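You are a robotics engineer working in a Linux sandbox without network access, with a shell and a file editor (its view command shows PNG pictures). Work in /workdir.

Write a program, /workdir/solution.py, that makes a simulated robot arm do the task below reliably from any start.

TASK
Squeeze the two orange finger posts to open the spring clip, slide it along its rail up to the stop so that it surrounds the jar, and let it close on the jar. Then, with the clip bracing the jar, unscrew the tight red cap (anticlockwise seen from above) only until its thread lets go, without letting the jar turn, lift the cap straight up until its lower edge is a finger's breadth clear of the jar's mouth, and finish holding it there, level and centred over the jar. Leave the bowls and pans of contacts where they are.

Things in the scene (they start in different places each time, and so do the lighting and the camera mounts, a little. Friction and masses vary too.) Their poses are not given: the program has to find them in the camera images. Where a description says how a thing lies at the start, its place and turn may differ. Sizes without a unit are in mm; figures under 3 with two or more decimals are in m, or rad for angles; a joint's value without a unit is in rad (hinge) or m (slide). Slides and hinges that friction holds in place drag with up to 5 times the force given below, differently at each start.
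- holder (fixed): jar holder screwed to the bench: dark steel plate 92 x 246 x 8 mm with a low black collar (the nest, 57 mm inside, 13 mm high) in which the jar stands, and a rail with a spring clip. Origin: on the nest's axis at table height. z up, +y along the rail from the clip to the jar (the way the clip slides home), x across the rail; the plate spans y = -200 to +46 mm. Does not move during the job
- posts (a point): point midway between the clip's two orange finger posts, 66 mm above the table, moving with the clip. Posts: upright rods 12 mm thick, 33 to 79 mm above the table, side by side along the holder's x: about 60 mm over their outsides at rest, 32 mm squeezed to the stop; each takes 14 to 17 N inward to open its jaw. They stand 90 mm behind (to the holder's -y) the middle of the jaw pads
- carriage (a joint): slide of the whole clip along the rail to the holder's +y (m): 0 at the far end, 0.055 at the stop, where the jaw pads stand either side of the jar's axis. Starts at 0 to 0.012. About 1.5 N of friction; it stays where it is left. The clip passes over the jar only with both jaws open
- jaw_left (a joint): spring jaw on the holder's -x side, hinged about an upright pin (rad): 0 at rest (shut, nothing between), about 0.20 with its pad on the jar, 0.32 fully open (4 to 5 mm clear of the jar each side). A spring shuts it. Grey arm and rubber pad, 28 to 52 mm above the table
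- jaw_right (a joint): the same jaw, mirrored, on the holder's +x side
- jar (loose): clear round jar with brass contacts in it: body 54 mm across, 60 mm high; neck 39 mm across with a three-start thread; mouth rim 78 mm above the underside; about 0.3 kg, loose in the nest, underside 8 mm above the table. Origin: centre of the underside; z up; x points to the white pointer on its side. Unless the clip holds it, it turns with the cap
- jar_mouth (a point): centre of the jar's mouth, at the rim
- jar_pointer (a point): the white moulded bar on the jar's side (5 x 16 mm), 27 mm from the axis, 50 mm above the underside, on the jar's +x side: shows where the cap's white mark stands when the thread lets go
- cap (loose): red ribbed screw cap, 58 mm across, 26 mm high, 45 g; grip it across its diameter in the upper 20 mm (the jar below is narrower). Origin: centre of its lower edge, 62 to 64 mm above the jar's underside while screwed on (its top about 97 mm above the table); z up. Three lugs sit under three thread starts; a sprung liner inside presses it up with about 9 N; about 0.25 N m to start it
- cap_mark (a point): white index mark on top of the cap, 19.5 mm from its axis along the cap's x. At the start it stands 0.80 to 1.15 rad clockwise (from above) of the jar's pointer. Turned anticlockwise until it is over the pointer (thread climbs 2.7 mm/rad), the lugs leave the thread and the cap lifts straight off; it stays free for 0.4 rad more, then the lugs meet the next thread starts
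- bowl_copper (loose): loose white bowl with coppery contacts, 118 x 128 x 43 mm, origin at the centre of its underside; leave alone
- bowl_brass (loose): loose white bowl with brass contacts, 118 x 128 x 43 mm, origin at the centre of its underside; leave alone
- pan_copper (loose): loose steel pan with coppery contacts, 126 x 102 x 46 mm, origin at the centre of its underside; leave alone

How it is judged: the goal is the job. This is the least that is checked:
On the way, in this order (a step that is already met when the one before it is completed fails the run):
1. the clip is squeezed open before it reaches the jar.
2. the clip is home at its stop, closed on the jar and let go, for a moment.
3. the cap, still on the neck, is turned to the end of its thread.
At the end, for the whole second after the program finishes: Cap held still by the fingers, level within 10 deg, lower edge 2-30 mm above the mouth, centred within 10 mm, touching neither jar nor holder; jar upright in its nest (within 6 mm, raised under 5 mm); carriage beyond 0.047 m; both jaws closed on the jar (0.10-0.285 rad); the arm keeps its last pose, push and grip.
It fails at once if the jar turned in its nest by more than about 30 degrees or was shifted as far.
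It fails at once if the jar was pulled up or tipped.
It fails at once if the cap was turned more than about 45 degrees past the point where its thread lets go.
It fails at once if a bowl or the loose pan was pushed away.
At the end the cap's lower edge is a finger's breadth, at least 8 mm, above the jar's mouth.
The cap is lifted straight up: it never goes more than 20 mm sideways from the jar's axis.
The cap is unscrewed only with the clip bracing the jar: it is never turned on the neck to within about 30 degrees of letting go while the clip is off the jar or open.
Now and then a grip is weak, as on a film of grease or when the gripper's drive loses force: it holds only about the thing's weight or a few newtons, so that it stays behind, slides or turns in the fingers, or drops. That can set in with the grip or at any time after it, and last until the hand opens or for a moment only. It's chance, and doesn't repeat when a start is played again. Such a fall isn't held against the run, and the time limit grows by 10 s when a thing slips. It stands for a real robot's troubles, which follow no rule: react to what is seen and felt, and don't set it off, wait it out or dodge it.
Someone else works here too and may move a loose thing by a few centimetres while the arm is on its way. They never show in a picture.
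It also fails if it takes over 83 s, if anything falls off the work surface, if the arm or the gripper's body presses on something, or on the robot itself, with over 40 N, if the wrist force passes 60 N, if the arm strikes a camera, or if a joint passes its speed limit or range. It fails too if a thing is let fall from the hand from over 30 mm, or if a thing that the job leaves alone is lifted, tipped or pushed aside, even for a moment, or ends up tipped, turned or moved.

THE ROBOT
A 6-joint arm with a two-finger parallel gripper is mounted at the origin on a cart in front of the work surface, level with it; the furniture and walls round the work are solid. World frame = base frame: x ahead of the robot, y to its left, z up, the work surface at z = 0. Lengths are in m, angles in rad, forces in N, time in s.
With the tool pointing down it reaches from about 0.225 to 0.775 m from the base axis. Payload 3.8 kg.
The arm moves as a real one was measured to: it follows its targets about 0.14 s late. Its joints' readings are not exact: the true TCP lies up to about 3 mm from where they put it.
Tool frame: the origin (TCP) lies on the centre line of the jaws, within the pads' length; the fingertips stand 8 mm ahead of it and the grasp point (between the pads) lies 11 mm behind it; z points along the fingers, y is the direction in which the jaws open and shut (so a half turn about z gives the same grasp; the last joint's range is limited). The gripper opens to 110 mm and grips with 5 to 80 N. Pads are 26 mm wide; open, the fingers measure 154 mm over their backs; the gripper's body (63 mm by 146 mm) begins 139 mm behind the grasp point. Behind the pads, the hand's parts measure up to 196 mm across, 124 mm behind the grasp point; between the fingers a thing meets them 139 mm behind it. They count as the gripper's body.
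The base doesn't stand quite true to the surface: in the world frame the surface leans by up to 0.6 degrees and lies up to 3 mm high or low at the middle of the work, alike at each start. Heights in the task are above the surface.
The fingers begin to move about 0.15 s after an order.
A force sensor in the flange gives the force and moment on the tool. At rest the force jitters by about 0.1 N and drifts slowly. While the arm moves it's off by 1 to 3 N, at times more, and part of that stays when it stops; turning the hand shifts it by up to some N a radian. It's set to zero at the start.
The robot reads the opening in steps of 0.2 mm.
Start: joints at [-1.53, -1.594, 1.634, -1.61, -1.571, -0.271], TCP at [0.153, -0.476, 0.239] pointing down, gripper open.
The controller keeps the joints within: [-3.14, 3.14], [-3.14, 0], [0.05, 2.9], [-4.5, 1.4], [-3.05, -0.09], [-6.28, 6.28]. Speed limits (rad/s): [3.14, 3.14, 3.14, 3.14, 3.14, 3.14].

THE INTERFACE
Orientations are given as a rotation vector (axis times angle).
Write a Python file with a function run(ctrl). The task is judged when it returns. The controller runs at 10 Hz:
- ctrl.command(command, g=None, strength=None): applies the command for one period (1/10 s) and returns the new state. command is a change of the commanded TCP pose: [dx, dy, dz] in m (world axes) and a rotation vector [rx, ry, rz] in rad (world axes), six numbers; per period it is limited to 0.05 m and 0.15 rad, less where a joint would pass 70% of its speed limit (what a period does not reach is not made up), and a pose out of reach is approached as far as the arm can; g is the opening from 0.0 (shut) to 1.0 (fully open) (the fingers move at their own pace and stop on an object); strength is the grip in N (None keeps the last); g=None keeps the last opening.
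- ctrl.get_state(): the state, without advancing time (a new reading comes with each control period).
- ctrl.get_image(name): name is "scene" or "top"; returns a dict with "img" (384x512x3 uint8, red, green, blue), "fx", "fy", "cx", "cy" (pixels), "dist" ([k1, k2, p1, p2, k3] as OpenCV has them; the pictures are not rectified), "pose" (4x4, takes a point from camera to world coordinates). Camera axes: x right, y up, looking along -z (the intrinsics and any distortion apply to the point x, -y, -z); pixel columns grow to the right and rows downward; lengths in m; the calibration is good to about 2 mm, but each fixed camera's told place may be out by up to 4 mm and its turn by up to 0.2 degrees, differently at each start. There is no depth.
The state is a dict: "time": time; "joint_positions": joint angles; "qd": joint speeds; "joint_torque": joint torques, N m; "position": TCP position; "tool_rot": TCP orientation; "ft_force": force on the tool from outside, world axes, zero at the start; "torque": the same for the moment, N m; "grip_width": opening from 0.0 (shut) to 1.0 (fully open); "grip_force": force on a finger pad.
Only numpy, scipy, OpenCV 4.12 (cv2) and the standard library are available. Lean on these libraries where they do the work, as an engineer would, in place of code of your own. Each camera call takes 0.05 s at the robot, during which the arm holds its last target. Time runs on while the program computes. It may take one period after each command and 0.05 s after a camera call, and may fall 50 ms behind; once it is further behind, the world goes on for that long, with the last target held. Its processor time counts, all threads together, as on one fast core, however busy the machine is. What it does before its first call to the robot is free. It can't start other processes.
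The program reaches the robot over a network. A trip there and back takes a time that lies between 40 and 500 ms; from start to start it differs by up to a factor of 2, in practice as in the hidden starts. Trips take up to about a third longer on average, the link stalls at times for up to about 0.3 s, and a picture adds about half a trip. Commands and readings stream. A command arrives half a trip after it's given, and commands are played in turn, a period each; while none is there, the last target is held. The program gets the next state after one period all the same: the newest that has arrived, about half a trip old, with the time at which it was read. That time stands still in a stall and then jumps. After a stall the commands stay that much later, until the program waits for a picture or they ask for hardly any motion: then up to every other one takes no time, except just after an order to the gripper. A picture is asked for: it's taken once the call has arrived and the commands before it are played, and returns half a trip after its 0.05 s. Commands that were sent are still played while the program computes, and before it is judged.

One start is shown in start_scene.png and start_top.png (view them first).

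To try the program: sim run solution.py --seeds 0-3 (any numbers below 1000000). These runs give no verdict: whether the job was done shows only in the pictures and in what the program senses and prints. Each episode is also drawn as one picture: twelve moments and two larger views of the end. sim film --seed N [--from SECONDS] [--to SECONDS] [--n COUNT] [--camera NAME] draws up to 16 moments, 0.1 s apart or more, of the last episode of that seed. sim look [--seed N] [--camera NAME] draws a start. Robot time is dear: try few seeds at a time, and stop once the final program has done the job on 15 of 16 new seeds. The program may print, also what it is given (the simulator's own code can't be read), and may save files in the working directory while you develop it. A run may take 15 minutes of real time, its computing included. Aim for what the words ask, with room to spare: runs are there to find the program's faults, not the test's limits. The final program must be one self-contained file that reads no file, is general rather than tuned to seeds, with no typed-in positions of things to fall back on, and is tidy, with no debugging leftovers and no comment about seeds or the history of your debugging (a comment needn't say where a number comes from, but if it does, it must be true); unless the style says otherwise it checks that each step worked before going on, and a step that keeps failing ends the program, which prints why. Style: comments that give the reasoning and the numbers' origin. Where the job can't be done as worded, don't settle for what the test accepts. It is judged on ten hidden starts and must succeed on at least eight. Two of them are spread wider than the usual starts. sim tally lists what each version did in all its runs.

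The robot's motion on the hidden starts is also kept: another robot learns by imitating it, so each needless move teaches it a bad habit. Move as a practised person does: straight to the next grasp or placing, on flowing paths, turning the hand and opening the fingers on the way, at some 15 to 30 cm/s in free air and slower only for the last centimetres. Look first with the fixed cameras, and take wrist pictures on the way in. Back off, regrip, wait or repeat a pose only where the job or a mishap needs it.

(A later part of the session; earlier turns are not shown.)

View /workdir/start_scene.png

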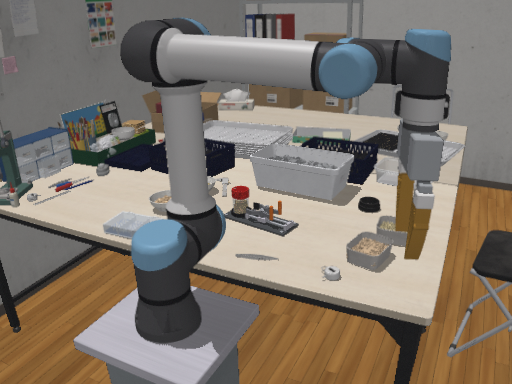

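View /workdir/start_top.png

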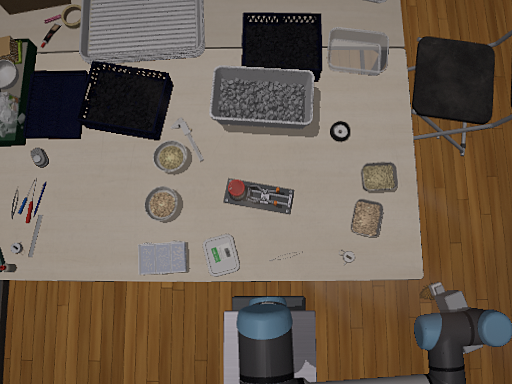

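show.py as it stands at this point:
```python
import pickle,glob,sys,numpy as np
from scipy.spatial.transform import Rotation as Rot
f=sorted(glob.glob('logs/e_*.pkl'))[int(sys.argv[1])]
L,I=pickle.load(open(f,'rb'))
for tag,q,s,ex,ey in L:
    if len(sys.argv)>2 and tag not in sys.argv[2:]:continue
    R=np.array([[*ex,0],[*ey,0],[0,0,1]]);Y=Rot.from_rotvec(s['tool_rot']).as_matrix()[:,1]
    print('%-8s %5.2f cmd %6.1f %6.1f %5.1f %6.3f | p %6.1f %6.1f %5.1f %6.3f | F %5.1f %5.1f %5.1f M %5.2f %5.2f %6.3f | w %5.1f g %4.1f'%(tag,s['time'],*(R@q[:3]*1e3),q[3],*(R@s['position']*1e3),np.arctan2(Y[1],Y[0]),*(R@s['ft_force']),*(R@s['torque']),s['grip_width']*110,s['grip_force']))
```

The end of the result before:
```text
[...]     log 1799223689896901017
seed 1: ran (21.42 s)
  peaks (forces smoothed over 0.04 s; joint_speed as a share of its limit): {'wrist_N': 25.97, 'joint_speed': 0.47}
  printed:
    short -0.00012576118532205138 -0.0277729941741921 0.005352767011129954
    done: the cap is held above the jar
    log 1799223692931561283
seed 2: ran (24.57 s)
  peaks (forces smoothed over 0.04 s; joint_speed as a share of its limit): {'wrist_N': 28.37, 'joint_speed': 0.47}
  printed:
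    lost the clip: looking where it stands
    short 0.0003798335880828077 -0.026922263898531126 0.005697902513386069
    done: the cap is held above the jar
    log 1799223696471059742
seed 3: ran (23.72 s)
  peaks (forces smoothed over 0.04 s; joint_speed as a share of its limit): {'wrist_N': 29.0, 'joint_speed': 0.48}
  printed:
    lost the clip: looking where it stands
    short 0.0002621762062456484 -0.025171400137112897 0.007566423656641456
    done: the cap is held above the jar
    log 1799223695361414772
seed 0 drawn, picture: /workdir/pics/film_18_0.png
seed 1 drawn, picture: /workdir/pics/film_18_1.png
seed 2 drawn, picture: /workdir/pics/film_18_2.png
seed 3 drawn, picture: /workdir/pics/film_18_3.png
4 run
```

```bash
cd /workdir; sed -i "s/^f=sorted.*/f=sorted(glob.glob('logs\/e_*.pkl'))[int(sys.argv[1])] if len(sys.argv[1])<4 else glob.glob('logs\/e_*%s.pkl'%sys.argv[1])[0]/" show.py pics.py; for l in 059742 414772; do python3 show.py $l squeeze_ slide_ho open| sed 's/  */ /g'; echo; done
```

```bash
cd /workdir; for l in 901017 561283; do python3 show.py $l grip_cap remove_c unscrew comes_fr| sed 's/  */ /g'; echo; done
```

```text
squeeze_ 3.71 cmd 578.0 126.2 66.0 -0.304 | p 577.0 124.3 92.6 -0.275 | F -0.4 -1.5 -0.1 M 0.09 -0.03 -0.032 | w 83.9 g 0.0
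squeeze_ 3.77 cmd 578.0 126.2 66.0 -0.304 | p 577.5 125.3 85.6 -0.283 | F -1.2 -0.6 -0.0 M 0.06 -0.03 -0.020 | w 83.9 g 0.0
squeeze_ 3.91 cmd 578.0 126.2 66.0 -0.304 | p 577.8 126.1 73.1 -0.297 | F -0.8 -0.7 0.4 M 0.02 -0.02 -0.017 | w 83.9 g 0.0
squeeze_ 3.96 cmd 578.0 126.2 66.0 -0.304 | p 577.8 126.2 70.3 -0.300 | F -0.5 -1.4 -0.3 M 0.03 -0.00 -0.030 | w 83.9 g 0.0
squeeze_ 4.06 cmd 578.0 126.2 66.0 -0.304 | p 577.9 126.2 67.1 -0.303 | F 0.5 -1.4 -0.4 M 0.02 0.01 -0.021 | w 83.9 g 0.0
squeeze_ 4.18 cmd 578.0 126.2 66.0 -0.304 | p 577.9 126.2 66.2 -0.304 | F -0.5 -1.7 0.9 M 0.02 -0.01 -0.030 | w 61.3 g 0.0
squeeze_ 4.28 cmd 578.0 126.2 66.0 -0.304 | p 577.7 125.9 66.0 -0.304 | F -11.5 -4.0 4.7 M -0.96 3.35 -0.013 | w 27.0 g 23.8
squeeze_ 4.40 cmd 577.1 126.2 66.0 -0.304 | p 577.5 126.0 66.0 -0.305 | F -6.6 -3.2 5.2 M -0.75 2.20 -0.009 | w 26.8 g 26.0
squeeze_ 4.50 cmd 577.1 126.2 66.0 -0.304 | p 577.5 126.0 66.0 -0.304 | F -6.5 -3.0 5.6 M -0.75 2.20 -0.002 | w 26.8 g 26.0
slide_ho 4.58 cmd 577.1 127.2 66.0 -0.304 | p 577.4 126.0 66.0 -0.304 | F -6.6 -3.3 5.8 M -0.76 2.21 -0.003 | w 26.8 g 26.0
slide_ho 4.69 cmd 577.0 129.8 66.0 -0.304 | p 577.4 126.0 66.0 -0.304 | F -6.2 -3.2 5.7 M -0.75 2.18 -0.017 | w 26.8 g 26.0
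slide_ho 4.73 cmd 576.3 133.8 66.0 -0.304 | p 577.4 126.0 66.0 -0.304 | F -5.3 -2.9 5.4 M -0.72 1.89 -0.014 | w 26.8 g 26.0
slide_ho 4.90 cmd 575.7 138.8 66.0 -0.304 | p 577.1 126.0 66.1 -0.304 | F -0.9 -3.0 1.7 M -0.64 0.35 -0.020 | w 26.8 g 26.0
slide_ho 5.00 cmd 575.0 144.5 66.0 -0.304 | p 577.1 126.3 66.0 -0.305 | F -0.8 -3.3 1.1 M -0.80 0.27 -0.005 | w 26.8 g 26.0
slide_ho 5.09 cmd 574.4 150.5 66.0 -0.304 | p 577.1 126.7 66.1 -0.305 | F -0.6 -3.7 1.4 M -0.83 0.26 -0.017 | w 26.8 g 26.0
slide_ho 5.21 cmd 573.7 156.5 66.0 -0.304 | p 577.0 128.2 66.1 -0.305 | F -0.9 -5.0 1.2 M -0.91 0.08 -0.023 | w 26.8 g 26.0
slide_ho 5.30 cmd 573.0 162.2 66.0 -0.304 | p 576.8 130.9 66.1 -0.305 | F 1.1 -4.2 -1.0 M -0.90 -0.69 -0.017 | w 26.8 g 26.0
slide_ho 5.38 cmd 572.4 167.1 66.0 -0.304 | p 576.7 134.0 66.2 -0.305 | F 3.4 -3.9 -2.5 M -0.90 -1.57 -0.034 | w 26.8 g 26.0
slide_ho 5.42 cmd 571.7 171.1 66.0 -0.304 | p 576.5 135.9 66.1 -0.305 | F 4.8 -4.1 -3.0 M -0.91 -2.09 -0.023 | w 26.8 g 26.0
slide_ho 5.52 cmd 571.1 173.8 66.0 -0.304 | p 576.3 141.1 66.2 -0.305 | F 8.8 -4.7 -5.5 M -0.91 -3.33 -0.022 | w 26.8 g 26.0
slide_ho 5.69 cmd 570.4 174.7 66.0 -0.304 | p 575.7 151.2 66.3 -0.305 | F 16.7 -4.1 -10.4 M -0.87 -5.53 -0.022 | w 26.8 g 26.0
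slide_ho 5.78 cmd 569.8 174.7 66.0 -0.304 | p 575.3 156.5 66.3 -0.305 | F 18.1 -4.0 -10.7 M -0.87 -6.16 -0.022 | w 27.3 g 26.0
slide_ho 5.90 cmd 570.9 174.7 66.0 -0.304 | p 574.7 162.8 66.3 -0.305 | F 19.0 -4.1 -12.3 M -0.82 -6.51 -0.051 | w 28.1 g 26.0
slide_ho 6.01 cmd 572.1 174.7 66.0 -0.304 | p 574.0 167.8 66.2 -0.305 | F 20.4 -3.9 -13.3 M -0.78 -6.87 -0.094 | w 29.2 g 26.0
slide_ho 6.11 cmd 573.2 174.7 66.0 -0.304 | p 573.5 171.1 66.3 -0.305 | F 21.8 -3.7 -14.1 M -0.75 -7.25 -0.131 | w 30.1 g 26.0
slide_ho 6.21 cmd 573.9 174.7 66.0 -0.304 | p 573.0 173.1 66.3 -0.305 | F 23.1 -4.0 -14.4 M -0.71 -7.61 -0.175 | w 31.0 g 26.0
slide_ho 6.28 cmd 574.1 175.7 66.0 -0.304 | p 572.6 173.6 66.3 -0.305 | F 24.2 -5.7 -14.9 M -1.20 -7.84 -0.204 | w 31.6 g 26.0
open 6.38 cmd 574.1 175.7 66.0 -0.304 | p 572.6 173.6 66.3 -0.306 | F 23.7 -6.7 -14.5 M -1.47 -7.65 -0.206 | w 31.6 g 26.0
open 6.46 cmd 574.1 175.7 66.0 -0.304 | p 573.1 173.6 66.3 -0.306 | F 21.5 -7.1 -13.4 M -1.67 -7.18 -0.149 | w 30.7 g 26.0
open 6.60 cmd 574.1 175.7 66.0 -0.304 | p 574.4 173.5 66.3 -0.306 | F 18.3 -8.7 -11.7 M -2.06 -6.26 -0.041 | w 28.6 g 26.0
open 6.71 cmd 574.1 175.7 66.0 -0.304 | p 575.2 173.4 66.2 -0.306 | F 17.9 -8.8 -10.9 M -2.32 -5.83 -0.004 | w 27.0 g 26.0
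open 6.81 cmd 574.1 175.7 66.0 -0.304 | p 575.5 173.6 66.2 -0.306 | F 15.4 -11.8 -8.2 M -3.31 -4.91 0.011 | w 26.8 g 26.0
open 6.91 cmd 574.1 175.7 66.0 -0.304 | p 575.5 173.8 66.2 -0.306 | F 7.2 -12.5 -4.8 M -3.64 -2.30 -0.020 | w 28.6 g 18.9
open 7.00 cmd 574.1 175.7 66.0 -0.304 | p 574.3 175.2 66.0 -0.305 | F -0.2 -1.2 0.3 M 0.13 0.02 -0.029 | w 55.8 g 0.0
open 7.10 cmd 574.1 175.7 66.0 -0.304 | p 574.1 175.7 66.0 -0.304 | F -0.8 -2.1 0.2 M 0.03 -0.00 -0.028 | w 80.2 g 0.0
squeeze_ 10.71 cmd 578.0 175.5 66.0 -0.304 | p 577.4 174.2 99.3 -0.304 | F 0.4 0.1 0.2 M 0.05 -0.01 -0.017 | w 83.9 g 0.0
squeeze_ 10.83 cmd 578.0 175.5 66.0 -0.304 | p 578.0 175.2 85.2 -0.304 | F -0.5 -2.6 0.4 M 0.04 -0.01 -0.031 | w 83.9 g 0.0
squeeze_ 10.93 cmd 578.0 175.5 66.0 -0.304 | p 577.9 175.4 76.6 -0.304 | F -0.2 -2.0 0.2 M 0.03 0.01 -0.031 | w 83.9 g 0.0
squeeze_ 11.06 cmd 578.0 175.5 66.0 -0.304 | p 578.0 175.4 68.9 -0.305 | F -0.4 -1.3 -0.1 M 0.02 -0.02 -0.026 | w 83.9 g 0.0
squeeze_ 11.17 cmd 578.0 175.5 66.0 -0.304 | p 577.9 175.5 66.6 -0.304 | F -0.7 -1.1 0.2 M 0.02 -0.00 -0.011 | w 83.5 g 0.0
squeeze_ 11.27 cmd 578.0 175.5 66.0 -0.304 | p 577.9 175.5 66.1 -0.304 | F -0.4 -1.4 0.6 M 0.01 -0.02 -0.020 | w 54.9 g 0.0
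squeeze_ 11.36 cmd 578.0 175.5 66.0 -0.304 | p 577.2 174.8 65.8 -0.305 | F -11.8 -7.1 9.2 M -1.95 3.84 -0.029 | w 26.8 g 26.5
squeeze_ 11.40 cmd 576.5 175.5 66.0 -0.304 | p 577.2 174.9 65.9 -0.305 | F -11.3 -6.7 7.1 M -1.79 3.57 -0.032 | w 26.8 g 26.0
squeeze_ 11.50 cmd 576.5 175.5 66.0 -0.304 | p 577.1 174.9 65.9 -0.305 | F -11.3 -7.2 6.9 M -1.77 3.47 -0.036 | w 26.8 g 26.0
slide_ho 11.64 cmd 576.5 175.8 66.0 -0.304 | p 577.1 174.9 65.9 -0.305 | F -11.4 -6.5 6.8 M -1.77 3.48 -0.042 | w 26.8 g 26.0
slide_ho 11.77 cmd 576.4 176.5 66.0 -0.304 | p 577.1 174.9 65.9 -0.305 | F -11.0 -6.7 6.8 M -1.76 3.37 -0.038 | w 26.8 g 26.0
slide_ho 11.85 cmd 576.2 177.2 66.0 -0.304 | p 576.8 174.9 66.0 -0.305 | F -6.2 -6.3 4.5 M -1.58 1.95 -0.031 | w 26.8 g 26.0
slide_ho 11.90 cmd 576.0 177.5 66.0 -0.304 | p 576.6 174.9 66.0 -0.305 | F -3.8 -6.1 2.7 M -1.47 1.07 -0.031 | w 26.8 g 26.0
slide_ho 12.07 cmd 575.9 177.9 66.0 -0.304 | p 576.5 175.0 66.0 -0.305 | F -1.3 -7.0 1.4 M -1.75 0.41 -0.018 | w 26.8 g 26.0
slide_ho 12.17 cmd 575.8 178.0 66.0 -0.304 | p 576.5 175.1 66.0 -0.305 | F -1.5 -8.8 1.4 M -2.57 0.38 -0.016 | w 26.8 g 26.0
slide_ho 12.26 cmd 575.7 178.1 66.0 -0.304 | p 576.5 175.3 66.1 -0.305 | F -0.9 -12.2 2.1 M -3.46 0.27 -0.006 | w 26.8 g 26.0

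squeeze_ 3.44 cmd 575.9 48.8 66.0 -0.319 | p 574.4 46.4 97.5 -0.276 | F -0.1 -1.1 -0.2 M 0.05 -0.04 -0.013 | w 83.9 g 0.0
squeeze_ 3.56 cmd 575.9 48.8 66.0 -0.319 | p 575.4 48.2 83.3 -0.296 | F 0.1 -0.4 -0.6 M 0.02 -0.03 -0.011 | w 83.9 g 0.0
squeeze_ 3.67 cmd 575.9 48.8 66.0 -0.319 | p 575.7 48.7 73.5 -0.309 | F 0.2 -1.4 -1.4 M -0.01 -0.00 -0.003 | w 83.9 g 0.0
squeeze_ 3.76 cmd 575.9 48.8 66.0 -0.319 | p 575.8 48.8 69.2 -0.315 | F 0.9 -0.5 -0.6 M 0.00 -0.02 0.000 | w 83.9 g 0.0
squeeze_ 3.87 cmd 575.9 48.8 66.0 -0.319 | p 575.7 48.8 66.6 -0.318 | F 0.1 -0.9 -0.7 M -0.01 0.00 -0.011 | w 83.9 g 0.0
squeeze_ 3.97 cmd 575.9 48.8 66.0 -0.319 | p 575.8 48.8 66.1 -0.319 | F 0.1 -0.3 0.1 M -0.00 0.27 -0.001 | w 58.2 g 2.1
squeeze_ 4.06 cmd 575.9 48.8 66.0 -0.319 | p 575.8 47.9 66.2 -0.319 | F -2.8 -8.5 1.7 M -2.38 1.06 0.101 | w 27.0 g 24.0
squeeze_ 4.14 cmd 575.6 48.8 66.0 -0.319 | p 575.8 47.8 66.1 -0.319 | F -1.8 -7.8 2.5 M -2.27 0.79 0.108 | w 26.8 g 26.0
squeeze_ 4.25 cmd 575.6 48.8 66.0 -0.319 | p 575.8 47.9 66.2 -0.319 | F -2.1 -7.5 2.2 M -2.25 0.79 0.099 | w 26.8 g 26.0
slide_ho 4.33 cmd 575.6 49.8 66.0 -0.319 | p 575.8 47.8 66.1 -0.319 | F -1.9 -8.0 2.3 M -2.24 0.79 0.106 | w 26.8 g 26.0
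slide_ho 4.47 cmd 575.2 52.5 66.0 -0.319 | p 575.8 47.8 66.1 -0.319 | F -1.8 -7.6 2.4 M -2.25 0.77 0.102 | w 26.8 g 26.0
slide_ho 4.58 cmd 574.6 56.5 66.0 -0.319 | p 575.8 47.8 66.2 -0.319 | F -1.1 -7.6 1.8 M -2.24 0.50 0.089 | w 26.8 g 26.0
slide_ho 4.67 cmd 574.0 61.5 66.0 -0.319 | p 575.7 47.8 66.1 -0.320 | F -0.5 -7.8 1.4 M -2.29 0.33 0.084 | w 26.8 g 26.0
slide_ho 4.75 cmd 573.3 67.2 66.0 -0.319 | p 575.7 48.1 66.2 -0.319 | F -0.0 -8.5 1.3 M -2.45 0.25 0.094 | w 26.8 g 26.0
slide_ho 4.86 cmd 572.7 73.2 66.0 -0.319 | p 575.6 49.4 66.2 -0.320 | F 1.0 -8.4 0.4 M -2.51 -0.15 0.081 | w 26.8 g 26.0
slide_ho 4.97 cmd 572.1 79.3 66.0 -0.319 | p 575.3 52.8 66.2 -0.320 | F 3.7 -9.0 -2.5 M -2.57 -1.25 0.063 | w 26.8 g 26.0
slide_ho 5.07 cmd 571.4 85.0 66.0 -0.319 | p 575.1 56.6 66.3 -0.320 | F 9.6 -9.3 -4.1 M -2.57 -2.41 0.030 | w 26.8 g 26.0
slide_ho 5.17 cmd 570.8 90.0 66.0 -0.319 | p 574.9 61.7 66.3 -0.320 | F 12.3 -8.9 -8.1 M -2.60 -3.71 0.008 | w 26.8 g 26.0
slide_ho 5.27 cmd 570.1 94.0 66.0 -0.319 | p 574.6 67.4 66.4 -0.320 | F 16.4 -9.0 -10.7 M -2.61 -5.00 -0.012 | w 26.8 g 26.0
slide_ho 5.38 cmd 569.5 96.6 66.0 -0.319 | p 574.2 73.8 66.4 -0.320 | F 19.5 -9.3 -12.1 M -2.62 -5.95 -0.055 | w 27.0 g 26.0
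slide_ho 5.47 cmd 568.9 97.6 66.0 -0.319 | p 573.6 79.6 66.4 -0.320 | F 19.7 -8.8 -13.0 M -2.59 -6.22 -0.092 | w 28.1 g 26.0
slide_ho 5.56 cmd 569.0 97.6 66.0 -0.319 | p 573.2 84.2 66.4 -0.320 | F 21.3 -8.7 -13.2 M -2.58 -6.47 -0.124 | w 28.8 g 26.0
slide_ho 5.65 cmd 570.0 97.6 66.0 -0.319 | p 572.6 88.6 66.4 -0.320 | F 22.0 -8.4 -13.7 M -2.56 -6.78 -0.169 | w 29.6 g 26.0
slide_ho 5.78 cmd 570.9 97.6 66.0 -0.319 | p 572.0 93.2 66.3 -0.320 | F 23.9 -8.7 -15.0 M -2.50 -7.26 -0.232 | w 31.0 g 26.0
slide_ho 5.84 cmd 571.9 97.6 66.0 -0.319 | p 571.6 94.7 66.3 -0.320 | F 23.7 -9.2 -15.4 M -2.50 -7.52 -0.269 | w 31.4 g 26.0
open 5.94 cmd 571.9 97.6 66.0 -0.319 | p 571.2 95.9 66.4 -0.320 | F 24.6 -8.3 -16.5 M -2.50 -7.76 -0.317 | w 32.0 g 26.0
open 6.05 cmd 571.9 97.6 66.0 -0.319 | p 571.4 96.2 66.4 -0.320 | F 23.6 -8.5 -15.4 M -2.51 -7.49 -0.275 | w 31.8 g 26.0
open 6.15 cmd 571.9 97.6 66.0 -0.319 | p 572.1 96.3 66.3 -0.320 | F 21.8 -8.1 -14.4 M -2.50 -6.94 -0.195 | w 30.7 g 26.0
open 6.24 cmd 571.9 97.6 66.0 -0.319 | p 572.8 96.3 66.3 -0.320 | F 20.2 -8.6 -12.5 M -2.50 -6.44 -0.126 | w 29.4 g 26.0
open 6.36 cmd 571.9 97.6 66.0 -0.319 | p 573.4 96.3 66.3 -0.320 | F 19.8 -8.7 -12.5 M -2.62 -6.12 -0.079 | w 28.3 g 26.0
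open 6.42 cmd 571.9 97.6 66.0 -0.319 | p 572.6 96.5 66.0 -0.320 | F 9.6 -5.4 -3.0 M -1.41 -2.90 -0.190 | w 37.5 g 10.9
open 6.49 cmd 571.9 97.6 66.0 -0.319 | p 571.9 97.4 65.9 -0.319 | F 0.6 -1.0 -0.6 M 0.02 0.05 -0.015 | w 63.7 g 0.0
open 6.64 cmd 571.9 97.6 66.0 -0.319 | p 571.8 97.6 66.0 -0.319 | F 0.5 -0.9 -0.2 M -0.01 -0.01 -0.011 | w 83.1 g 0.0
squeeze_ 10.33 cmd 575.9 98.3 66.0 -0.319 | p 575.6 97.7 90.7 -0.319 | F 0.5 -2.1 -0.5 M 0.01 -0.01 -0.006 | w 83.9 g 0.0
squeeze_ 10.43 cmd 575.9 98.3 66.0 -0.319 | p 575.8 98.2 80.1 -0.319 | F -0.6 -1.6 -1.3 M 0.00 0.00 0.003 | w 83.9 g 0.0
squeeze_ 10.53 cmd 575.9 98.3 66.0 -0.319 | p 575.7 98.3 72.5 -0.319 | F 0.9 -0.6 -0.9 M -0.01 -0.01 -0.010 | w 83.9 g 0.0
squeeze_ 10.59 cmd 575.9 98.3 66.0 -0.319 | p 575.8 98.3 69.5 -0.319 | F 0.5 -1.0 -1.0 M -0.01 -0.01 -0.009 | w 83.9 g 0.0
squeeze_ 10.72 cmd 575.9 98.3 66.0 -0.319 | p 575.7 98.3 66.5 -0.319 | F 1.3 -1.4 -1.4 M -0.01 -0.01 -0.014 | w 83.5 g 0.0
squeeze_ 10.82 cmd 575.9 98.3 66.0 -0.319 | p 575.8 98.3 66.1 -0.319 | F 0.8 -1.3 -0.4 M -0.01 -0.01 -0.006 | w 51.9 g 0.0
squeeze_ 10.93 cmd 575.9 98.3 66.0 -0.319 | p 575.5 97.8 66.0 -0.319 | F -4.1 -5.0 3.6 M -1.32 1.49 0.097 | w 26.8 g 26.0
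squeeze_ 11.02 cmd 575.3 98.3 66.0 -0.319 | p 575.6 97.8 66.0 -0.319 | F -3.8 -4.9 3.1 M -1.30 1.49 0.098 | w 26.8 g 26.0
squeeze_ 11.08 cmd 575.3 98.3 66.0 -0.319 | p 575.5 97.8 66.0 -0.319 | F -3.5 -4.7 2.8 M -1.29 1.50 0.101 | w 26.8 g 26.0
slide_ho 11.19 cmd 575.3 98.6 66.0 -0.319 | p 575.5 97.8 66.0 -0.319 | F -3.8 -4.5 3.2 M -1.30 1.50 0.090 | w 26.8 g 26.0
slide_ho 11.32 cmd 575.3 99.3 66.0 -0.319 | p 575.5 97.8 66.0 -0.319 | F -4.1 -5.2 2.8 M -1.29 1.49 0.092 | w 26.8 g 26.0
slide_ho 11.43 cmd 575.1 100.0 66.0 -0.319 | p 575.4 97.8 66.0 -0.319 | F -1.9 -4.8 1.5 M -1.24 0.80 0.076 | w 26.8 g 26.0
slide_ho 11.53 cmd 574.8 100.3 66.0 -0.319 | p 575.3 97.8 66.1 -0.319 | F -0.6 -4.7 0.5 M -1.26 0.31 0.072 | w 26.8 g 26.0
slide_ho 11.61 cmd 574.7 100.8 66.0 -0.319 | p 575.3 97.8 66.1 -0.319 | F -0.2 -5.1 0.6 M -1.43 0.27 0.082 | w 26.8 g 26.0
slide_ho 11.69 cmd 574.5 100.8 66.0 -0.319 | p 575.3 97.9 66.1 -0.319 | F -0.5 -6.9 0.6 M -2.02 0.30 0.090 | w 26.8 g 26.0
slide_ho 11.82 cmd 574.5 100.9 66.0 -0.319 | p 575.3 98.1 66.1 -0.320 | F -0.3 -11.2 0.4 M -3.29 0.23 0.094 | w 26.8 g 26.0
slide_ho 11.93 cmd 574.5 101.1 66.0 -0.319 | p 575.2 98.3 66.2 -0.320 | F 1.2 -13.1 0.0 M -4.08 -0.15 0.088 | w 26.8 g 26.0
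```

```text
grip_cap 10.11 cmd 547.0 289.5 86.0 -1.921 | p 547.0 287.0 103.0 -1.651 | F 10.0 -10.8 -0.0 M -0.32 -0.32 -0.084 | w 83.9 g 0.0
grip_cap 10.21 cmd 547.0 289.5 86.0 -1.921 | p 547.0 288.4 97.3 -1.743 | F 8.6 -11.3 -0.4 M -0.37 -0.32 -0.102 | w 83.9 g 0.0
grip_cap 10.28 cmd 547.0 289.5 86.0 -1.921 | p 547.0 289.0 93.8 -1.801 | F 9.4 -12.3 -0.2 M -0.39 -0.32 -0.115 | w 83.9 g 0.0
grip_cap 10.39 cmd 547.0 289.5 86.0 -1.921 | p 547.0 289.3 89.7 -1.866 | F 9.0 -11.9 -1.0 M -0.40 -0.30 -0.115 | w 83.9 g 0.0
grip_cap 10.49 cmd 547.0 289.5 86.0 -1.921 | p 546.9 289.5 87.4 -1.901 | F 9.2 -13.1 -0.2 M -0.43 -0.30 -0.112 | w 83.9 g 0.0
grip_cap 10.55 cmd 547.0 289.5 86.0 -1.921 | p 547.0 289.5 86.6 -1.912 | F 9.1 -12.8 0.3 M -0.43 -0.29 -0.114 | w 83.9 g 0.0
grip_cap 10.70 cmd 547.0 289.5 86.0 -1.921 | p 547.0 289.5 86.1 -1.920 | F 9.6 -12.8 0.5 M -0.43 -0.32 -0.127 | w 72.6 g 0.0
grip_cap 10.82 cmd 547.0 289.5 86.0 -1.921 | p 547.0 289.5 86.0 -1.921 | F 9.2 -13.2 0.6 M -0.43 -0.31 -0.122 | w 67.8 g 0.0
grip_cap 10.91 cmd 547.0 289.5 86.0 -1.921 | p 547.0 289.5 86.0 -1.921 | F 9.4 -12.8 0.6 M -0.43 -0.31 -0.118 | w 66.3 g 0.0
grip_cap 11.01 cmd 547.0 289.5 86.0 -1.921 | p 547.0 289.5 86.0 -1.922 | F 9.2 -12.9 0.5 M -0.43 -0.31 -0.118 | w 64.3 g 0.0
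grip_cap 11.12 cmd 547.0 289.5 86.0 -1.921 | p 547.0 289.5 86.0 -1.922 | F 8.9 -13.1 0.5 M -0.43 -0.31 -0.112 | w 61.9 g 0.0
grip_cap 11.22 cmd 547.0 289.5 86.0 -1.921 | p 547.0 289.5 86.0 -1.922 | F 8.7 -12.6 -0.0 M -0.33 -0.30 -0.113 | w 60.0 g 0.2
grip_cap 11.31 cmd 547.0 289.5 86.0 -1.921 | p 547.0 289.7 86.0 -1.921 | F 8.7 -11.0 0.2 M 0.32 -0.29 -0.114 | w 58.2 g 1.2
grip_cap 11.41 cmd 547.0 291.0 86.0 -1.921 | p 547.0 290.1 86.2 -1.921 | F 8.9 -9.1 0.3 M 0.95 -0.28 -0.111 | w 56.2 g 3.3
grip_cap 11.52 cmd 547.0 291.0 86.0 -1.921 | p 547.0 290.1 86.1 -1.921 | F 8.7 -9.3 0.4 M 0.82 -0.28 -0.085 | w 55.8 g 5.0
remove_c 12.29 cmd 547.0 291.0 86.0 -1.921 | p 547.0 290.6 86.1 -1.922 | F 8.2 -16.1 1.2 M -1.50 0.01 -0.090 | w 54.1 g 40.0
unscrew 12.38 cmd 546.9 290.1 86.1 -1.901 | p 547.0 290.6 86.0 -1.922 | F 8.2 -15.8 0.8 M -1.50 0.01 -0.082 | w 54.1 g 40.0
unscrew 12.47 cmd 546.9 290.1 86.2 -1.861 | p 547.0 290.6 86.0 -1.922 | F 8.2 -15.8 1.3 M -1.50 0.01 -0.087 | w 54.1 g 40.0
unscrew 12.53 cmd 546.9 290.1 86.3 -1.811 | p 547.0 290.6 86.0 -1.922 | F 8.3 -15.8 1.3 M -1.49 0.01 -0.098 | w 54.1 g 40.0
unscrew 12.63 cmd 546.9 290.1 86.4 -1.761 | p 547.0 290.6 86.0 -1.922 | F 8.2 -15.9 1.5 M -1.49 0.01 -0.098 | w 54.1 g 40.0
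unscrew 12.78 cmd 546.9 290.1 86.5 -1.722 | p 547.1 290.3 86.1 -1.911 | F 8.9 -12.9 0.7 M -0.60 -0.25 -0.191 | w 54.1 g 40.0
unscrew 12.86 cmd 547.0 290.3 86.6 -1.711 | p 547.0 290.2 86.1 -1.893 | F 9.1 -12.8 0.2 M -0.36 -0.31 -0.182 | w 54.1 g 40.0
unscrew 12.97 cmd 547.0 290.3 86.6 -1.693 | p 547.0 290.1 86.2 -1.851 | F 10.0 -12.7 1.1 M -0.44 -0.35 -0.188 | w 54.1 g 40.0
unscrew 13.08 cmd 547.0 290.1 86.7 -1.654 | p 546.9 290.1 86.3 -1.796 | F 10.3 -11.6 0.8 M -0.50 -0.38 -0.180 | w 54.1 g 40.0
unscrew 13.18 cmd 547.0 290.0 86.9 -1.604 | p 547.0 290.0 86.5 -1.752 | F 9.5 -11.8 0.4 M -0.57 -0.36 -0.175 | w 54.1 g 40.0
unscrew 13.28 cmd 547.0 290.0 87.0 -1.554 | p 547.0 290.1 86.5 -1.727 | F 9.4 -12.7 -0.5 M -0.71 -0.25 -0.170 | w 54.1 g 40.0
unscrew 13.39 cmd 547.0 290.0 87.1 -1.527 | p 547.0 290.1 86.6 -1.704 | F 9.7 -11.7 0.4 M -0.58 -0.27 -0.162 | w 54.1 g 40.0
unscrew 13.49 cmd 547.0 290.1 87.1 -1.504 | p 547.1 290.1 86.7 -1.674 | F 9.0 -11.1 -0.1 M -0.47 -0.38 -0.160 | w 54.1 g 40.0
unscrew 13.59 cmd 547.1 290.1 87.2 -1.474 | p 547.0 290.0 86.8 -1.634 | F 10.8 -11.0 -0.4 M -0.52 -0.45 -0.147 | w 54.1 g 40.0
unscrew 13.65 cmd 547.1 290.0 87.3 -1.434 | p 547.1 290.0 86.9 -1.616 | F 10.0 -11.2 -0.8 M -0.53 -0.45 -0.158 | w 54.1 g 40.0
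unscrew 13.78 cmd 547.1 289.9 87.4 -1.416 | p 547.1 289.9 87.0 -1.569 | F 10.3 -10.3 0.5 M -0.47 -0.46 -0.144 | w 54.1 g 40.0
unscrew 13.88 cmd 547.1 289.9 87.5 -1.377 | p 547.0 289.9 87.0 -1.537 | F 9.6 -9.6 0.2 M -0.50 -0.43 -0.130 | w 54.1 g 40.0
unscrew 13.97 cmd 547.1 289.8 87.6 -1.337 | p 547.1 289.9 87.1 -1.510 | F 9.0 -10.3 1.3 M -0.55 -0.36 -0.134 | w 54.1 g 40.0
unscrew 14.09 cmd 547.1 289.9 87.7 -1.310 | p 547.1 289.9 87.2 -1.475 | F 9.5 -9.7 0.3 M -0.49 -0.36 -0.137 | w 54.1 g 40.0
unscrew 14.18 cmd 547.1 289.9 87.7 -1.275 | p 547.2 289.9 87.3 -1.445 | F 10.4 -9.3 0.3 M -0.44 -0.41 -0.131 | w 54.1 g 40.0
unscrew 14.29 cmd 547.2 289.9 87.8 -1.245 | p 547.2 289.8 87.4 -1.415 | F 10.3 -8.4 -0.3 M -0.38 -0.42 -0.129 | w 54.1 g 40.0
unscrew 14.39 cmd 547.2 289.9 87.9 -1.215 | p 547.2 289.8 87.5 -1.380 | F 10.7 -8.9 -0.4 M -0.36 -0.46 -0.127 | w 54.1 g 40.0
unscrew 14.47 cmd 547.3 289.8 88.0 -1.180 | p 547.2 289.8 87.5 -1.350 | F 10.7 -8.3 -0.4 M -0.35 -0.49 -0.133 | w 54.1 g 40.0
unscrew 14.57 cmd 547.3 289.8 88.1 -1.150 | p 547.1 289.8 87.6 -1.321 | F 10.4 -8.7 -0.4 M -0.41 -0.44 -0.122 | w 54.1 g 40.0
unscrew 14.68 cmd 547.2 289.8 88.2 -1.121 | p 547.2 289.8 87.7 -1.282 | F 9.9 -7.5 -1.0 M -0.41 -0.43 -0.121 | w 54.1 g 40.0
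unscrew 14.78 cmd 547.3 289.8 88.3 -1.082 | p 547.2 289.8 87.8 -1.254 | F 10.2 -7.4 -0.3 M -0.37 -0.39 -0.121 | w 54.1 g 40.0
unscrew 14.88 cmd 547.3 289.8 88.3 -1.054 | p 547.3 289.8 87.9 -1.227 | F 10.4 -7.9 -1.1 M -0.38 -0.42 -0.119 | w 54.1 g 40.0
unscrew 14.97 cmd 547.3 289.8 88.4 -1.027 | p 547.3 289.8 87.9 -1.198 | F 9.6 -6.8 -0.8 M -0.36 -0.40 -0.112 | w 54.1 g 40.0
unscrew 15.07 cmd 547.4 289.8 88.5 -0.998 | p 547.3 289.7 88.0 -1.169 | F 9.9 -6.8 -0.3 M -0.34 -0.46 -0.092 | w 54.1 g 40.0
unscrew 15.08 cmd 547.4 289.8 88.6 -0.969 | p 547.3 289.7 88.1 -1.164 | F 9.5 -6.4 -0.4 M -0.34 -0.47 -0.106 | w 54.1 g 40.0
unscrew 15.18 cmd 547.4 289.8 88.6 -0.964 | p 547.3 289.7 88.1 -1.133 | F 10.0 -6.1 -0.5 M -0.33 -0.51 -0.101 | w 54.1 g 40.0
unscrew 15.31 cmd 547.4 289.8 88.7 -0.939 | p 547.3 289.7 88.3 -1.091 | F 10.0 -6.5 -1.0 M -0.35 -0.47 -0.097 | w 54.1 g 40.0
unscrew 15.47 cmd 547.4 289.7 88.8 -0.894 | p 547.3 289.8 88.4 -1.042 | F 9.4 -6.1 -0.8 M -0.31 -0.41 -0.076 | w 54.1 g 40.0
unscrew 15.56 cmd 547.4 289.8 88.9 -0.844 | p 547.4 289.7 88.4 -1.018 | F 10.1 -6.3 -0.8 M -0.29 -0.43 -0.082 | w 54.1 g 40.0
unscrew 15.67 cmd 547.4 289.8 89.0 -0.818 | p 547.4 289.7 88.5 -0.988 | F 10.3 -4.7 -1.4 M -0.24 -0.40 -0.090 | w 54.1 g 40.0
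unscrew 15.77 cmd 547.4 289.8 89.1 -0.788 | p 547.5 289.7 88.6 -0.971 | F 9.7 -4.8 -0.7 M -0.23 -0.38 -0.088 | w 54.1 g 40.0
unscrew 15.87 cmd 547.5 289.8 89.1 -0.771 | p 547.4 289.7 88.6 -0.951 | F 9.1 -4.2 -0.8 M -0.24 -0.38 -0.087 | w 54.1 g 40.0
unscrew 15.97 cmd 547.5 289.8 89.2 -0.751 | p 547.5 289.7 88.7 -0.917 | F 9.5 -4.0 -0.8 M -0.21 -0.42 -0.085 | w 54.1 g 40.0
unscrew 16.09 cmd 547.5 289.8 89.3 -0.717 | p 547.5 289.7 89.0 -0.864 | F 9.0 -3.7 0.8 M -0.25 -0.39 -0.067 | w 54.1 g 40.0
unscrew 16.19 cmd 547.5 289.8 89.4 -0.667 | p 547.6 289.8 89.2 -0.830 | F 9.5 -3.7 2.1 M -0.17 -0.28 -0.051 | w 54.1 g 40.0
unscrew 16.29 cmd 547.6 289.9 89.5 -0.630 | p 547.7 289.9 89.4 -0.801 | F 8.1 -3.7 3.0 M -0.07 -0.17 -0.042 | w 54.1 g 40.0
comes_fr 16.39 cmd 547.6 290.0 90.7 -0.630 | p 547.7 289.8 89.5 -0.779 | F 7.8 -3.8 3.1 M -0.07 -0.23 -0.043 | w 54.1 g 40.0
comes_fr 16.46 cmd 547.7 290.0 91.9 -0.630 | p 547.7 289.8 89.5 -0.765 | F 8.5 -3.3 3.2 M -0.05 -0.27 -0.046 | w 54.1 g 40.0
comes_fr 16.59 cmd 547.7 290.0 93.1 -0.630 | p 547.8 289.9 89.6 -0.726 | F 7.6 -3.0 2.6 M -0.04 -0.25 -0.046 | w 54.1 g 40.0
comes_fr 16.69 cmd 547.7 290.0 93.6 -0.630 | p 547.7 289.9 89.7 -0.685 | F 6.6 -2.4 2.6 M -0.04 -0.23 -0.035 | w 54.1 g 40.0
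comes_fr 16.79 cmd 547.7 290.1 93.7 -0.630 | p 547.7 290.0 89.9 -0.649 | F 7.6 -2.5 1.4 M -0.04 -0.24 -0.026 | w 54.1 g 40.0
comes_fr 16.88 cmd 547.7 290.1 93.9 -0.630 | p 547.7 290.0 90.5 -0.635 | F 8.3 -2.5 2.0 M -0.06 -0.23 -0.032 | w 54.1 g 40.0
comes_fr 16.95 cmd 547.7 290.2 94.5 -0.630 | p 547.7 290.0 91.2 -0.632 | F 7.9 -3.0 0.3 M -0.06 -0.25 -0.022 | w 54.1 g 40.0
comes_fr 17.03 cmd 547.7 290.1 95.2 -0.630 | p 547.7 290.0 92.1 -0.631 | F 7.5 -2.5 0.4 M -0.06 -0.26 -0.019 | w 54.1 g 40.0
comes_fr 17.18 cmd 547.7 290.2 96.1 -0.630 | p 547.7 290.0 93.3 -0.630 | F 7.2 -2.3 -0.8 M -0.07 -0.25 -0.016 | w 54.1 g 40.0
remove_c 17.76 cmd 547.7 290.2 119.0 -0.630 | p 547.7 290.1 97.6 -0.630 | F 6.7 -2.2 -1.5 M -0.06 -0.24 -0.007 | w 54.1 g 40.0
remove_c 17.82 cmd 547.7 290.2 119.0 -0.630 | p 547.6 290.1 100.3 -0.630 | F 7.6 -2.1 -1.1 M -0.07 -0.24 -0.016 | w 54.1 g 40.0
remove_c 17.96 cmd 547.7 290.2 119.0 -0.630 | p 547.7 290.1 108.5 -0.630 | F 6.8 -1.9 0.1 M -0.08 -0.25 -0.017 | w 54.1 g 40.0
remove_c 18.07 cmd 547.7 290.2 119.0 -0.630 | p 547.8 290.1 114.4 -0.630 | F 7.0 -1.3 -0.2 M -0.05 -0.25 -0.028 | w 54.1 g 40.0
remove_c 18.18 cmd 547.7 290.2 119.0 -0.630 | p 547.8 290.2 117.9 -0.630 | F 7.4 -2.7 -1.4 M -0.07 -0.25 -0.018 | w 54.1 g 40.0
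remove_c 18.92 cmd 547.7 290.2 119.0 -0.630 | p 547.7 290.1 119.0 -0.630 | F 7.5 -2.8 -1.2 M -0.09 -0.26 -0.017 | w 54.1 g 40.0

grip_cap 10.57 cmd 607.3 -103.3 86.0 -1.076 | p 607.3 -106.3 104.7 -0.780 | F -5.3 2.8 -0.8 M 0.05 0.02 0.040 | w 83.9 g 0.0
grip_cap 10.67 cmd 607.3 -103.3 86.0 -1.076 | p 607.3 -104.6 98.7 -0.876 | F -6.1 3.5 0.3 M 0.05 0.02 0.045 | w 83.9 g 0.0
grip_cap 10.76 cmd 607.3 -103.3 86.0 -1.076 | p 607.2 -103.8 94.1 -0.949 | F -6.2 4.1 -0.7 M 0.04 0.03 0.034 | w 83.9 g 0.0
grip_cap 10.86 cmd 607.3 -103.3 86.0 -1.076 | p 607.2 -103.5 90.3 -1.011 | F -5.7 4.6 0.8 M 0.04 0.02 0.044 | w 83.9 g 0.0
grip_cap 10.96 cmd 607.3 -103.3 86.0 -1.076 | p 607.2 -103.3 87.7 -1.051 | F -5.9 4.3 1.0 M 0.03 0.02 0.032 | w 83.9 g 0.0
grip_cap 11.08 cmd 607.3 -103.3 86.0 -1.076 | p 607.2 -103.2 86.3 -1.071 | F -6.3 4.6 0.8 M 0.03 0.02 0.044 | w 83.9 g 0.0
grip_cap 11.18 cmd 607.3 -103.3 86.0 -1.076 | p 607.2 -103.2 86.0 -1.074 | F -6.0 4.0 0.2 M 0.02 0.03 0.037 | w 72.6 g 0.0
grip_cap 11.26 cmd 607.3 -103.3 86.0 -1.076 | p 607.3 -103.2 86.1 -1.075 | F -6.1 3.9 0.3 M 0.03 0.03 0.038 | w 69.3 g 0.0
grip_cap 11.39 cmd 607.3 -103.3 86.0 -1.076 | p 607.2 -103.3 86.0 -1.076 | F -6.0 3.7 0.1 M 0.02 0.03 0.024 | w 66.7 g 0.0
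grip_cap 11.49 cmd 607.3 -103.3 86.0 -1.076 | p 607.3 -103.3 86.0 -1.076 | F -6.2 3.8 0.0 M 0.04 0.03 0.031 | w 64.7 g 0.0
grip_cap 11.57 cmd 607.3 -103.3 86.0 -1.076 | p 607.2 -103.3 86.0 -1.076 | F -6.1 3.6 0.1 M 0.03 0.03 0.031 | w 63.0 g 0.0
grip_cap 11.68 cmd 607.3 -103.3 86.0 -1.076 | p 607.2 -103.2 86.0 -1.075 | F -6.1 3.5 0.3 M 0.03 0.02 0.034 | w 61.0 g 0.0
grip_cap 11.78 cmd 607.3 -103.3 86.0 -1.076 | p 607.3 -103.3 86.0 -1.076 | F -6.1 3.6 0.1 M -0.05 0.03 0.030 | w 58.9 g 0.1
grip_cap 11.88 cmd 607.3 -103.3 86.0 -1.076 | p 607.2 -103.5 86.1 -1.076 | F -6.4 0.9 0.2 M -0.84 0.01 0.040 | w 56.9 g 1.3
grip_cap 11.95 cmd 607.3 -103.3 86.0 -1.076 | p 607.2 -103.7 86.1 -1.076 | F -6.3 0.5 0.1 M -0.95 -0.02 0.062 | w 55.8 g 4.9
remove_c 12.79 cmd 607.3 -103.3 86.0 -1.076 | p 607.3 -103.5 86.1 -1.076 | F -6.1 2.0 0.7 M -0.60 -0.04 0.067 | w 54.1 g 40.0
unscrew 12.84 cmd 607.3 -103.8 86.1 -1.056 | p 607.3 -103.5 86.1 -1.076 | F -6.0 1.8 0.5 M -0.60 -0.04 0.077 | w 54.1 g 40.0
unscrew 12.88 cmd 607.3 -103.8 86.2 -1.016 | p 607.3 -103.5 86.1 -1.076 | F -6.1 1.6 0.7 M -0.61 -0.03 0.072 | w 54.1 g 40.0
unscrew 12.98 cmd 607.3 -103.8 86.3 -0.966 | p 607.3 -103.6 86.1 -1.076 | F -6.1 1.7 0.5 M -0.61 -0.04 0.071 | w 54.1 g 40.0
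unscrew 13.16 cmd 607.3 -103.9 86.4 -0.916 | p 607.3 -103.6 86.1 -1.076 | F -6.4 1.7 0.6 M -0.61 -0.04 0.071 | w 54.1 g 40.0
unscrew 13.26 cmd 607.3 -103.8 86.5 -0.876 | p 607.3 -103.7 86.1 -1.073 | F -5.7 2.8 0.6 M -0.40 -0.01 0.023 | w 54.1 g 40.0
unscrew 13.39 cmd 607.3 -103.9 86.5 -0.873 | p 607.3 -103.7 86.0 -1.058 | F -6.1 4.6 1.1 M 0.20 0.05 -0.013 | w 54.1 g 40.0
unscrew 13.46 cmd 607.3 -103.6 86.6 -0.858 | p 607.3 -103.7 86.1 -1.044 | F -5.8 4.5 1.3 M 0.23 0.02 -0.007 | w 54.1 g 40.0
unscrew 13.56 cmd 607.3 -103.6 86.6 -0.844 | p 607.3 -103.7 86.2 -1.020 | F -5.9 4.2 0.9 M 0.24 -0.00 -0.016 | w 54.1 g 40.0
unscrew 13.67 cmd 607.3 -103.6 86.7 -0.820 | p 607.3 -103.7 86.3 -0.980 | F -4.9 4.2 0.8 M 0.29 -0.01 -0.012 | w 54.1 g 40.0
unscrew 13.80 cmd 607.3 -103.6 86.8 -0.780 | p 607.4 -103.7 86.5 -0.919 | F -5.4 2.9 0.2 M 0.23 -0.01 -0.015 | w 54.1 g 40.0
unscrew 13.88 cmd 607.4 -103.7 86.9 -0.730 | p 607.3 -103.8 86.5 -0.891 | F -5.6 3.4 0.3 M 0.19 -0.03 0.007 | w 54.1 g 40.0
unscrew 13.94 cmd 607.3 -103.7 87.0 -0.691 | p 607.3 -103.8 86.5 -0.881 | F -5.6 3.6 -0.1 M 0.16 -0.04 0.011 | w 54.1 g 40.0
unscrew 14.08 cmd 607.3 -103.7 87.1 -0.681 | p 607.3 -103.6 86.6 -0.861 | F -5.1 3.1 0.8 M 0.02 -0.04 0.023 | w 54.1 g 40.0
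unscrew 14.18 cmd 607.4 -103.7 87.1 -0.661 | p 607.3 -103.6 86.6 -0.845 | F -4.6 2.1 1.1 M 0.02 0.00 -0.005 | w 54.1 g 40.0
unscrew 14.27 cmd 607.3 -103.6 87.2 -0.645 | p 607.4 -103.6 86.7 -0.826 | F -5.6 2.8 0.6 M 0.05 0.01 0.004 | w 54.1 g 40.0
unscrew 14.37 cmd 607.4 -103.6 87.2 -0.626 | p 607.4 -103.6 86.8 -0.791 | F -5.7 3.2 0.5 M 0.08 -0.02 0.005 | w 54.1 g 40.0
unscrew 14.47 cmd 607.4 -103.6 87.3 -0.591 | p 607.4 -103.6 86.9 -0.747 | F -4.7 3.4 -0.1 M 0.08 -0.05 0.011 | w 54.1 g 40.0
unscrew 14.57 cmd 607.4 -103.6 87.4 -0.547 | p 607.4 -103.7 87.0 -0.707 | F -4.4 2.9 0.1 M 0.06 -0.10 0.007 | w 54.1 g 40.0
unscrew 14.68 cmd 607.4 -103.7 87.5 -0.507 | p 607.4 -103.7 87.1 -0.684 | F -4.4 2.2 0.2 M 0.01 -0.10 0.006 | w 54.1 g 40.0
unscrew 14.79 cmd 607.4 -103.7 87.6 -0.484 | p 607.4 -103.6 87.2 -0.664 | F -4.3 1.3 0.1 M -0.04 -0.13 0.002 | w 54.1 g 40.0
unscrew 14.89 cmd 607.5 -103.7 87.7 -0.464 | p 607.4 -103.6 87.2 -0.647 | F -4.2 1.9 -0.2 M -0.06 -0.15 0.011 | w 54.1 g 40.0
unscrew 14.98 cmd 607.5 -103.7 87.7 -0.447 | p 607.4 -103.6 87.2 -0.627 | F -4.0 1.1 0.3 M -0.07 -0.19 -0.005 | w 54.1 g 40.0
unscrew 15.08 cmd 607.5 -103.6 87.8 -0.427 | p 607.5 -103.6 87.4 -0.595 | F -4.1 0.9 0.2 M -0.04 -0.23 0.003 | w 54.1 g 40.0
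unscrew 15.18 cmd 607.6 -103.6 87.8 -0.395 | p 607.5 -103.6 87.5 -0.559 | F -3.7 1.7 -0.1 M 0.11 -0.18 -0.009 | w 54.1 g 40.0
unscrew 15.28 cmd 607.6 -103.6 87.9 -0.359 | p 607.5 -103.5 87.5 -0.518 | F -4.0 3.4 0.1 M 0.47 -0.09 -0.003 | w 54.1 g 40.0
unscrew 15.39 cmd 607.5 -103.4 88.0 -0.318 | p 607.5 -103.4 87.6 -0.489 | F -4.0 3.0 1.0 M 0.65 -0.00 -0.026 | w 54.1 g 40.0
unscrew 15.49 cmd 607.5 -103.2 88.1 -0.289 | p 607.5 -103.3 87.7 -0.467 | F -4.3 3.1 1.1 M 0.80 0.11 -0.033 | w 54.1 g 40.0
unscrew 15.53 cmd 607.4 -103.0 88.2 -0.267 | p 607.5 -103.3 87.7 -0.459 | F -4.3 3.9 0.7 M 0.85 0.14 -0.033 | w 54.1 g 40.0
unscrew 15.65 cmd 607.4 -103.0 88.2 -0.259 | p 607.5 -103.2 87.7 -0.436 | F -4.9 4.1 0.8 M 1.02 0.28 -0.032 | w 54.1 g 40.0
unscrew 15.76 cmd 607.3 -102.8 88.3 -0.236 | p 607.5 -103.2 87.8 -0.407 | F -4.4 5.3 1.0 M 1.20 0.40 -0.030 | w 54.1 g 40.0
unscrew 15.90 cmd 607.4 -102.6 88.3 -0.207 | p 607.5 -103.0 87.9 -0.358 | F -4.7 4.5 0.5 M 1.20 0.45 -0.024 | w 54.1 g 40.0
unscrew 15.99 cmd 607.3 -102.5 88.5 -0.158 | p 607.5 -102.9 88.0 -0.325 | F -5.0 3.4 1.3 M 1.08 0.42 -0.024 | w 54.1 g 40.0
unscrew 16.09 cmd 607.3 -102.4 88.6 -0.125 | p 607.4 -102.7 88.1 -0.295 | F -4.9 2.6 1.0 M 0.90 0.39 -0.023 | w 54.1 g 40.0
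unscrew 16.20 cmd 607.3 -102.4 88.6 -0.095 | p 607.4 -102.7 88.2 -0.273 | F -4.7 3.2 1.2 M 0.78 0.39 -0.015 | w 54.1 g 40.0
unscrew 16.30 cmd 607.2 -102.4 88.7 -0.073 | p 607.3 -102.6 88.2 -0.257 | F -3.7 3.1 1.1 M 0.69 0.36 -0.011 | w 54.1 g 40.0
unscrew 16.40 cmd 607.2 -102.4 88.8 -0.057 | p 607.3 -102.5 88.3 -0.234 | F -4.0 1.9 1.4 M 0.58 0.37 -0.003 | w 54.1 g 40.0
unscrew 16.50 cmd 607.2 -102.3 88.8 -0.034 | p 607.3 -102.5 88.4 -0.202 | F -3.9 2.1 1.8 M 0.56 0.38 -0.001 | w 54.1 g 40.0
unscrew 16.58 cmd 607.1 -102.2 88.9 -0.002 | p 607.3 -102.3 88.5 -0.168 | F -3.7 2.1 2.6 M 0.63 0.44 -0.013 | w 54.1 g 40.0
unscrew 16.68 cmd 607.2 -102.0 89.0 0.032 | p 607.3 -102.2 88.8 -0.133 | F -4.0 2.0 4.2 M 0.67 0.55 -0.015 | w 54.1 g 40.0
unscrew 16.76 cmd 607.1 -102.0 89.1 0.067 | p 607.3 -102.2 88.8 -0.110 | F -3.6 2.1 3.4 M 0.70 0.58 -0.039 | w 54.1 g 40.0
comes_fr 16.86 cmd 607.0 -101.9 90.3 0.067 | p 607.2 -102.1 88.9 -0.084 | F -3.0 2.6 3.1 M 0.70 0.60 -0.018 | w 54.1 g 40.0
comes_fr 16.98 cmd 607.0 -101.8 91.5 0.067 | p 607.2 -102.1 88.9 -0.059 | F -4.3 1.9 4.0 M 0.67 0.62 -0.014 | w 54.1 g 40.0
comes_fr 17.10 cmd 606.9 -101.8 92.7 0.067 | p 607.1 -102.1 89.0 -0.032 | F -3.3 2.4 3.1 M 0.63 0.63 -0.019 | w 54.1 g 40.0
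comes_fr 17.19 cmd 606.9 -101.8 93.1 0.067 | p 607.1 -102.0 89.1 -0.004 | F -2.7 2.6 2.3 M 0.57 0.65 -0.021 | w 54.1 g 40.0
comes_fr 17.29 cmd 606.8 -101.7 93.1 0.067 | p 607.1 -101.9 89.1 0.029 | F -3.3 0.9 2.9 M 0.53 0.65 -0.025 | w 54.1 g 40.0
comes_fr 17.38 cmd 606.8 -101.6 93.1 0.067 | p 607.0 -101.8 89.4 0.054 | F -2.6 1.3 1.4 M 0.45 0.58 -0.014 | w 54.1 g 40.0
comes_fr 17.47 cmd 606.8 -101.6 93.4 0.067 | p 607.0 -101.8 90.1 0.063 | F -2.0 0.9 1.7 M 0.31 0.47 0.001 | w 54.1 g 40.0
comes_fr 17.48 cmd 606.8 -101.7 94.1 0.067 | p 607.0 -101.8 90.2 0.064 | F -1.9 0.9 1.2 M 0.29 0.44 -0.004 | w 54.1 g 40.0
comes_fr 17.58 cmd 606.8 -101.6 94.2 0.067 | p 606.9 -101.7 91.3 0.067 | F -1.3 0.5 -0.0 M 0.15 0.21 0.010 | w 54.1 g 40.0
comes_fr 17.77 cmd 606.8 -101.7 95.3 0.067 | p 606.9 -101.8 92.9 0.067 | F -0.9 0.7 -0.6 M 0.01 0.01 0.022 | w 54.1 g 40.0
remove_c 18.39 cmd 606.8 -101.7 119.0 0.067 | p 606.7 -101.6 99.3 0.067 | F -0.5 -0.2 -1.1 M 0.02 0.01 0.018 | w 54.1 g 40.0
remove_c 18.49 cmd 606.8 -101.7 119.0 0.067 | p 606.8 -101.6 105.4 0.067 | F -1.5 0.9 -0.4 M 0.01 0.01 0.016 | w 54.1 g 40.0
remove_c 18.57 cmd 606.8 -101.7 119.0 0.067 | p 607.0 -101.7 110.2 0.067 | F -1.1 0.2 -0.4 M -0.00 -0.00 0.008 | w 54.1 g 40.0
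remove_c 18.67 cmd 606.8 -101.7 119.0 0.067 | p 606.8 -101.6 113.1 0.067 | F -0.7 -0.6 -1.0 M 0.01 0.01 0.003 | w 54.1 g 40.0
remove_c 18.76 cmd 606.8 -101.7 119.0 0.067 | p 606.9 -101.6 116.2 0.067 | F -1.0 -0.4 -0.4 M 0.00 -0.00 0.012 | w 54.1 g 40.0
remove_c 18.82 cmd 606.8 -101.7 119.0 0.067 | p 606.9 -101.7 117.6 0.067 | F -1.3 -0.0 -0.6 M 0.00 0.01 0.018 | w 54.1 g 40.0
remove_c 19.76 cmd 606.8 -101.7 119.0 0.067 | p 606.8 -101.7 119.0 0.067 | F -1.3 -0.5 -0.7 M 0.00 0.01 0.014 | w 54.1 g 40.0
```

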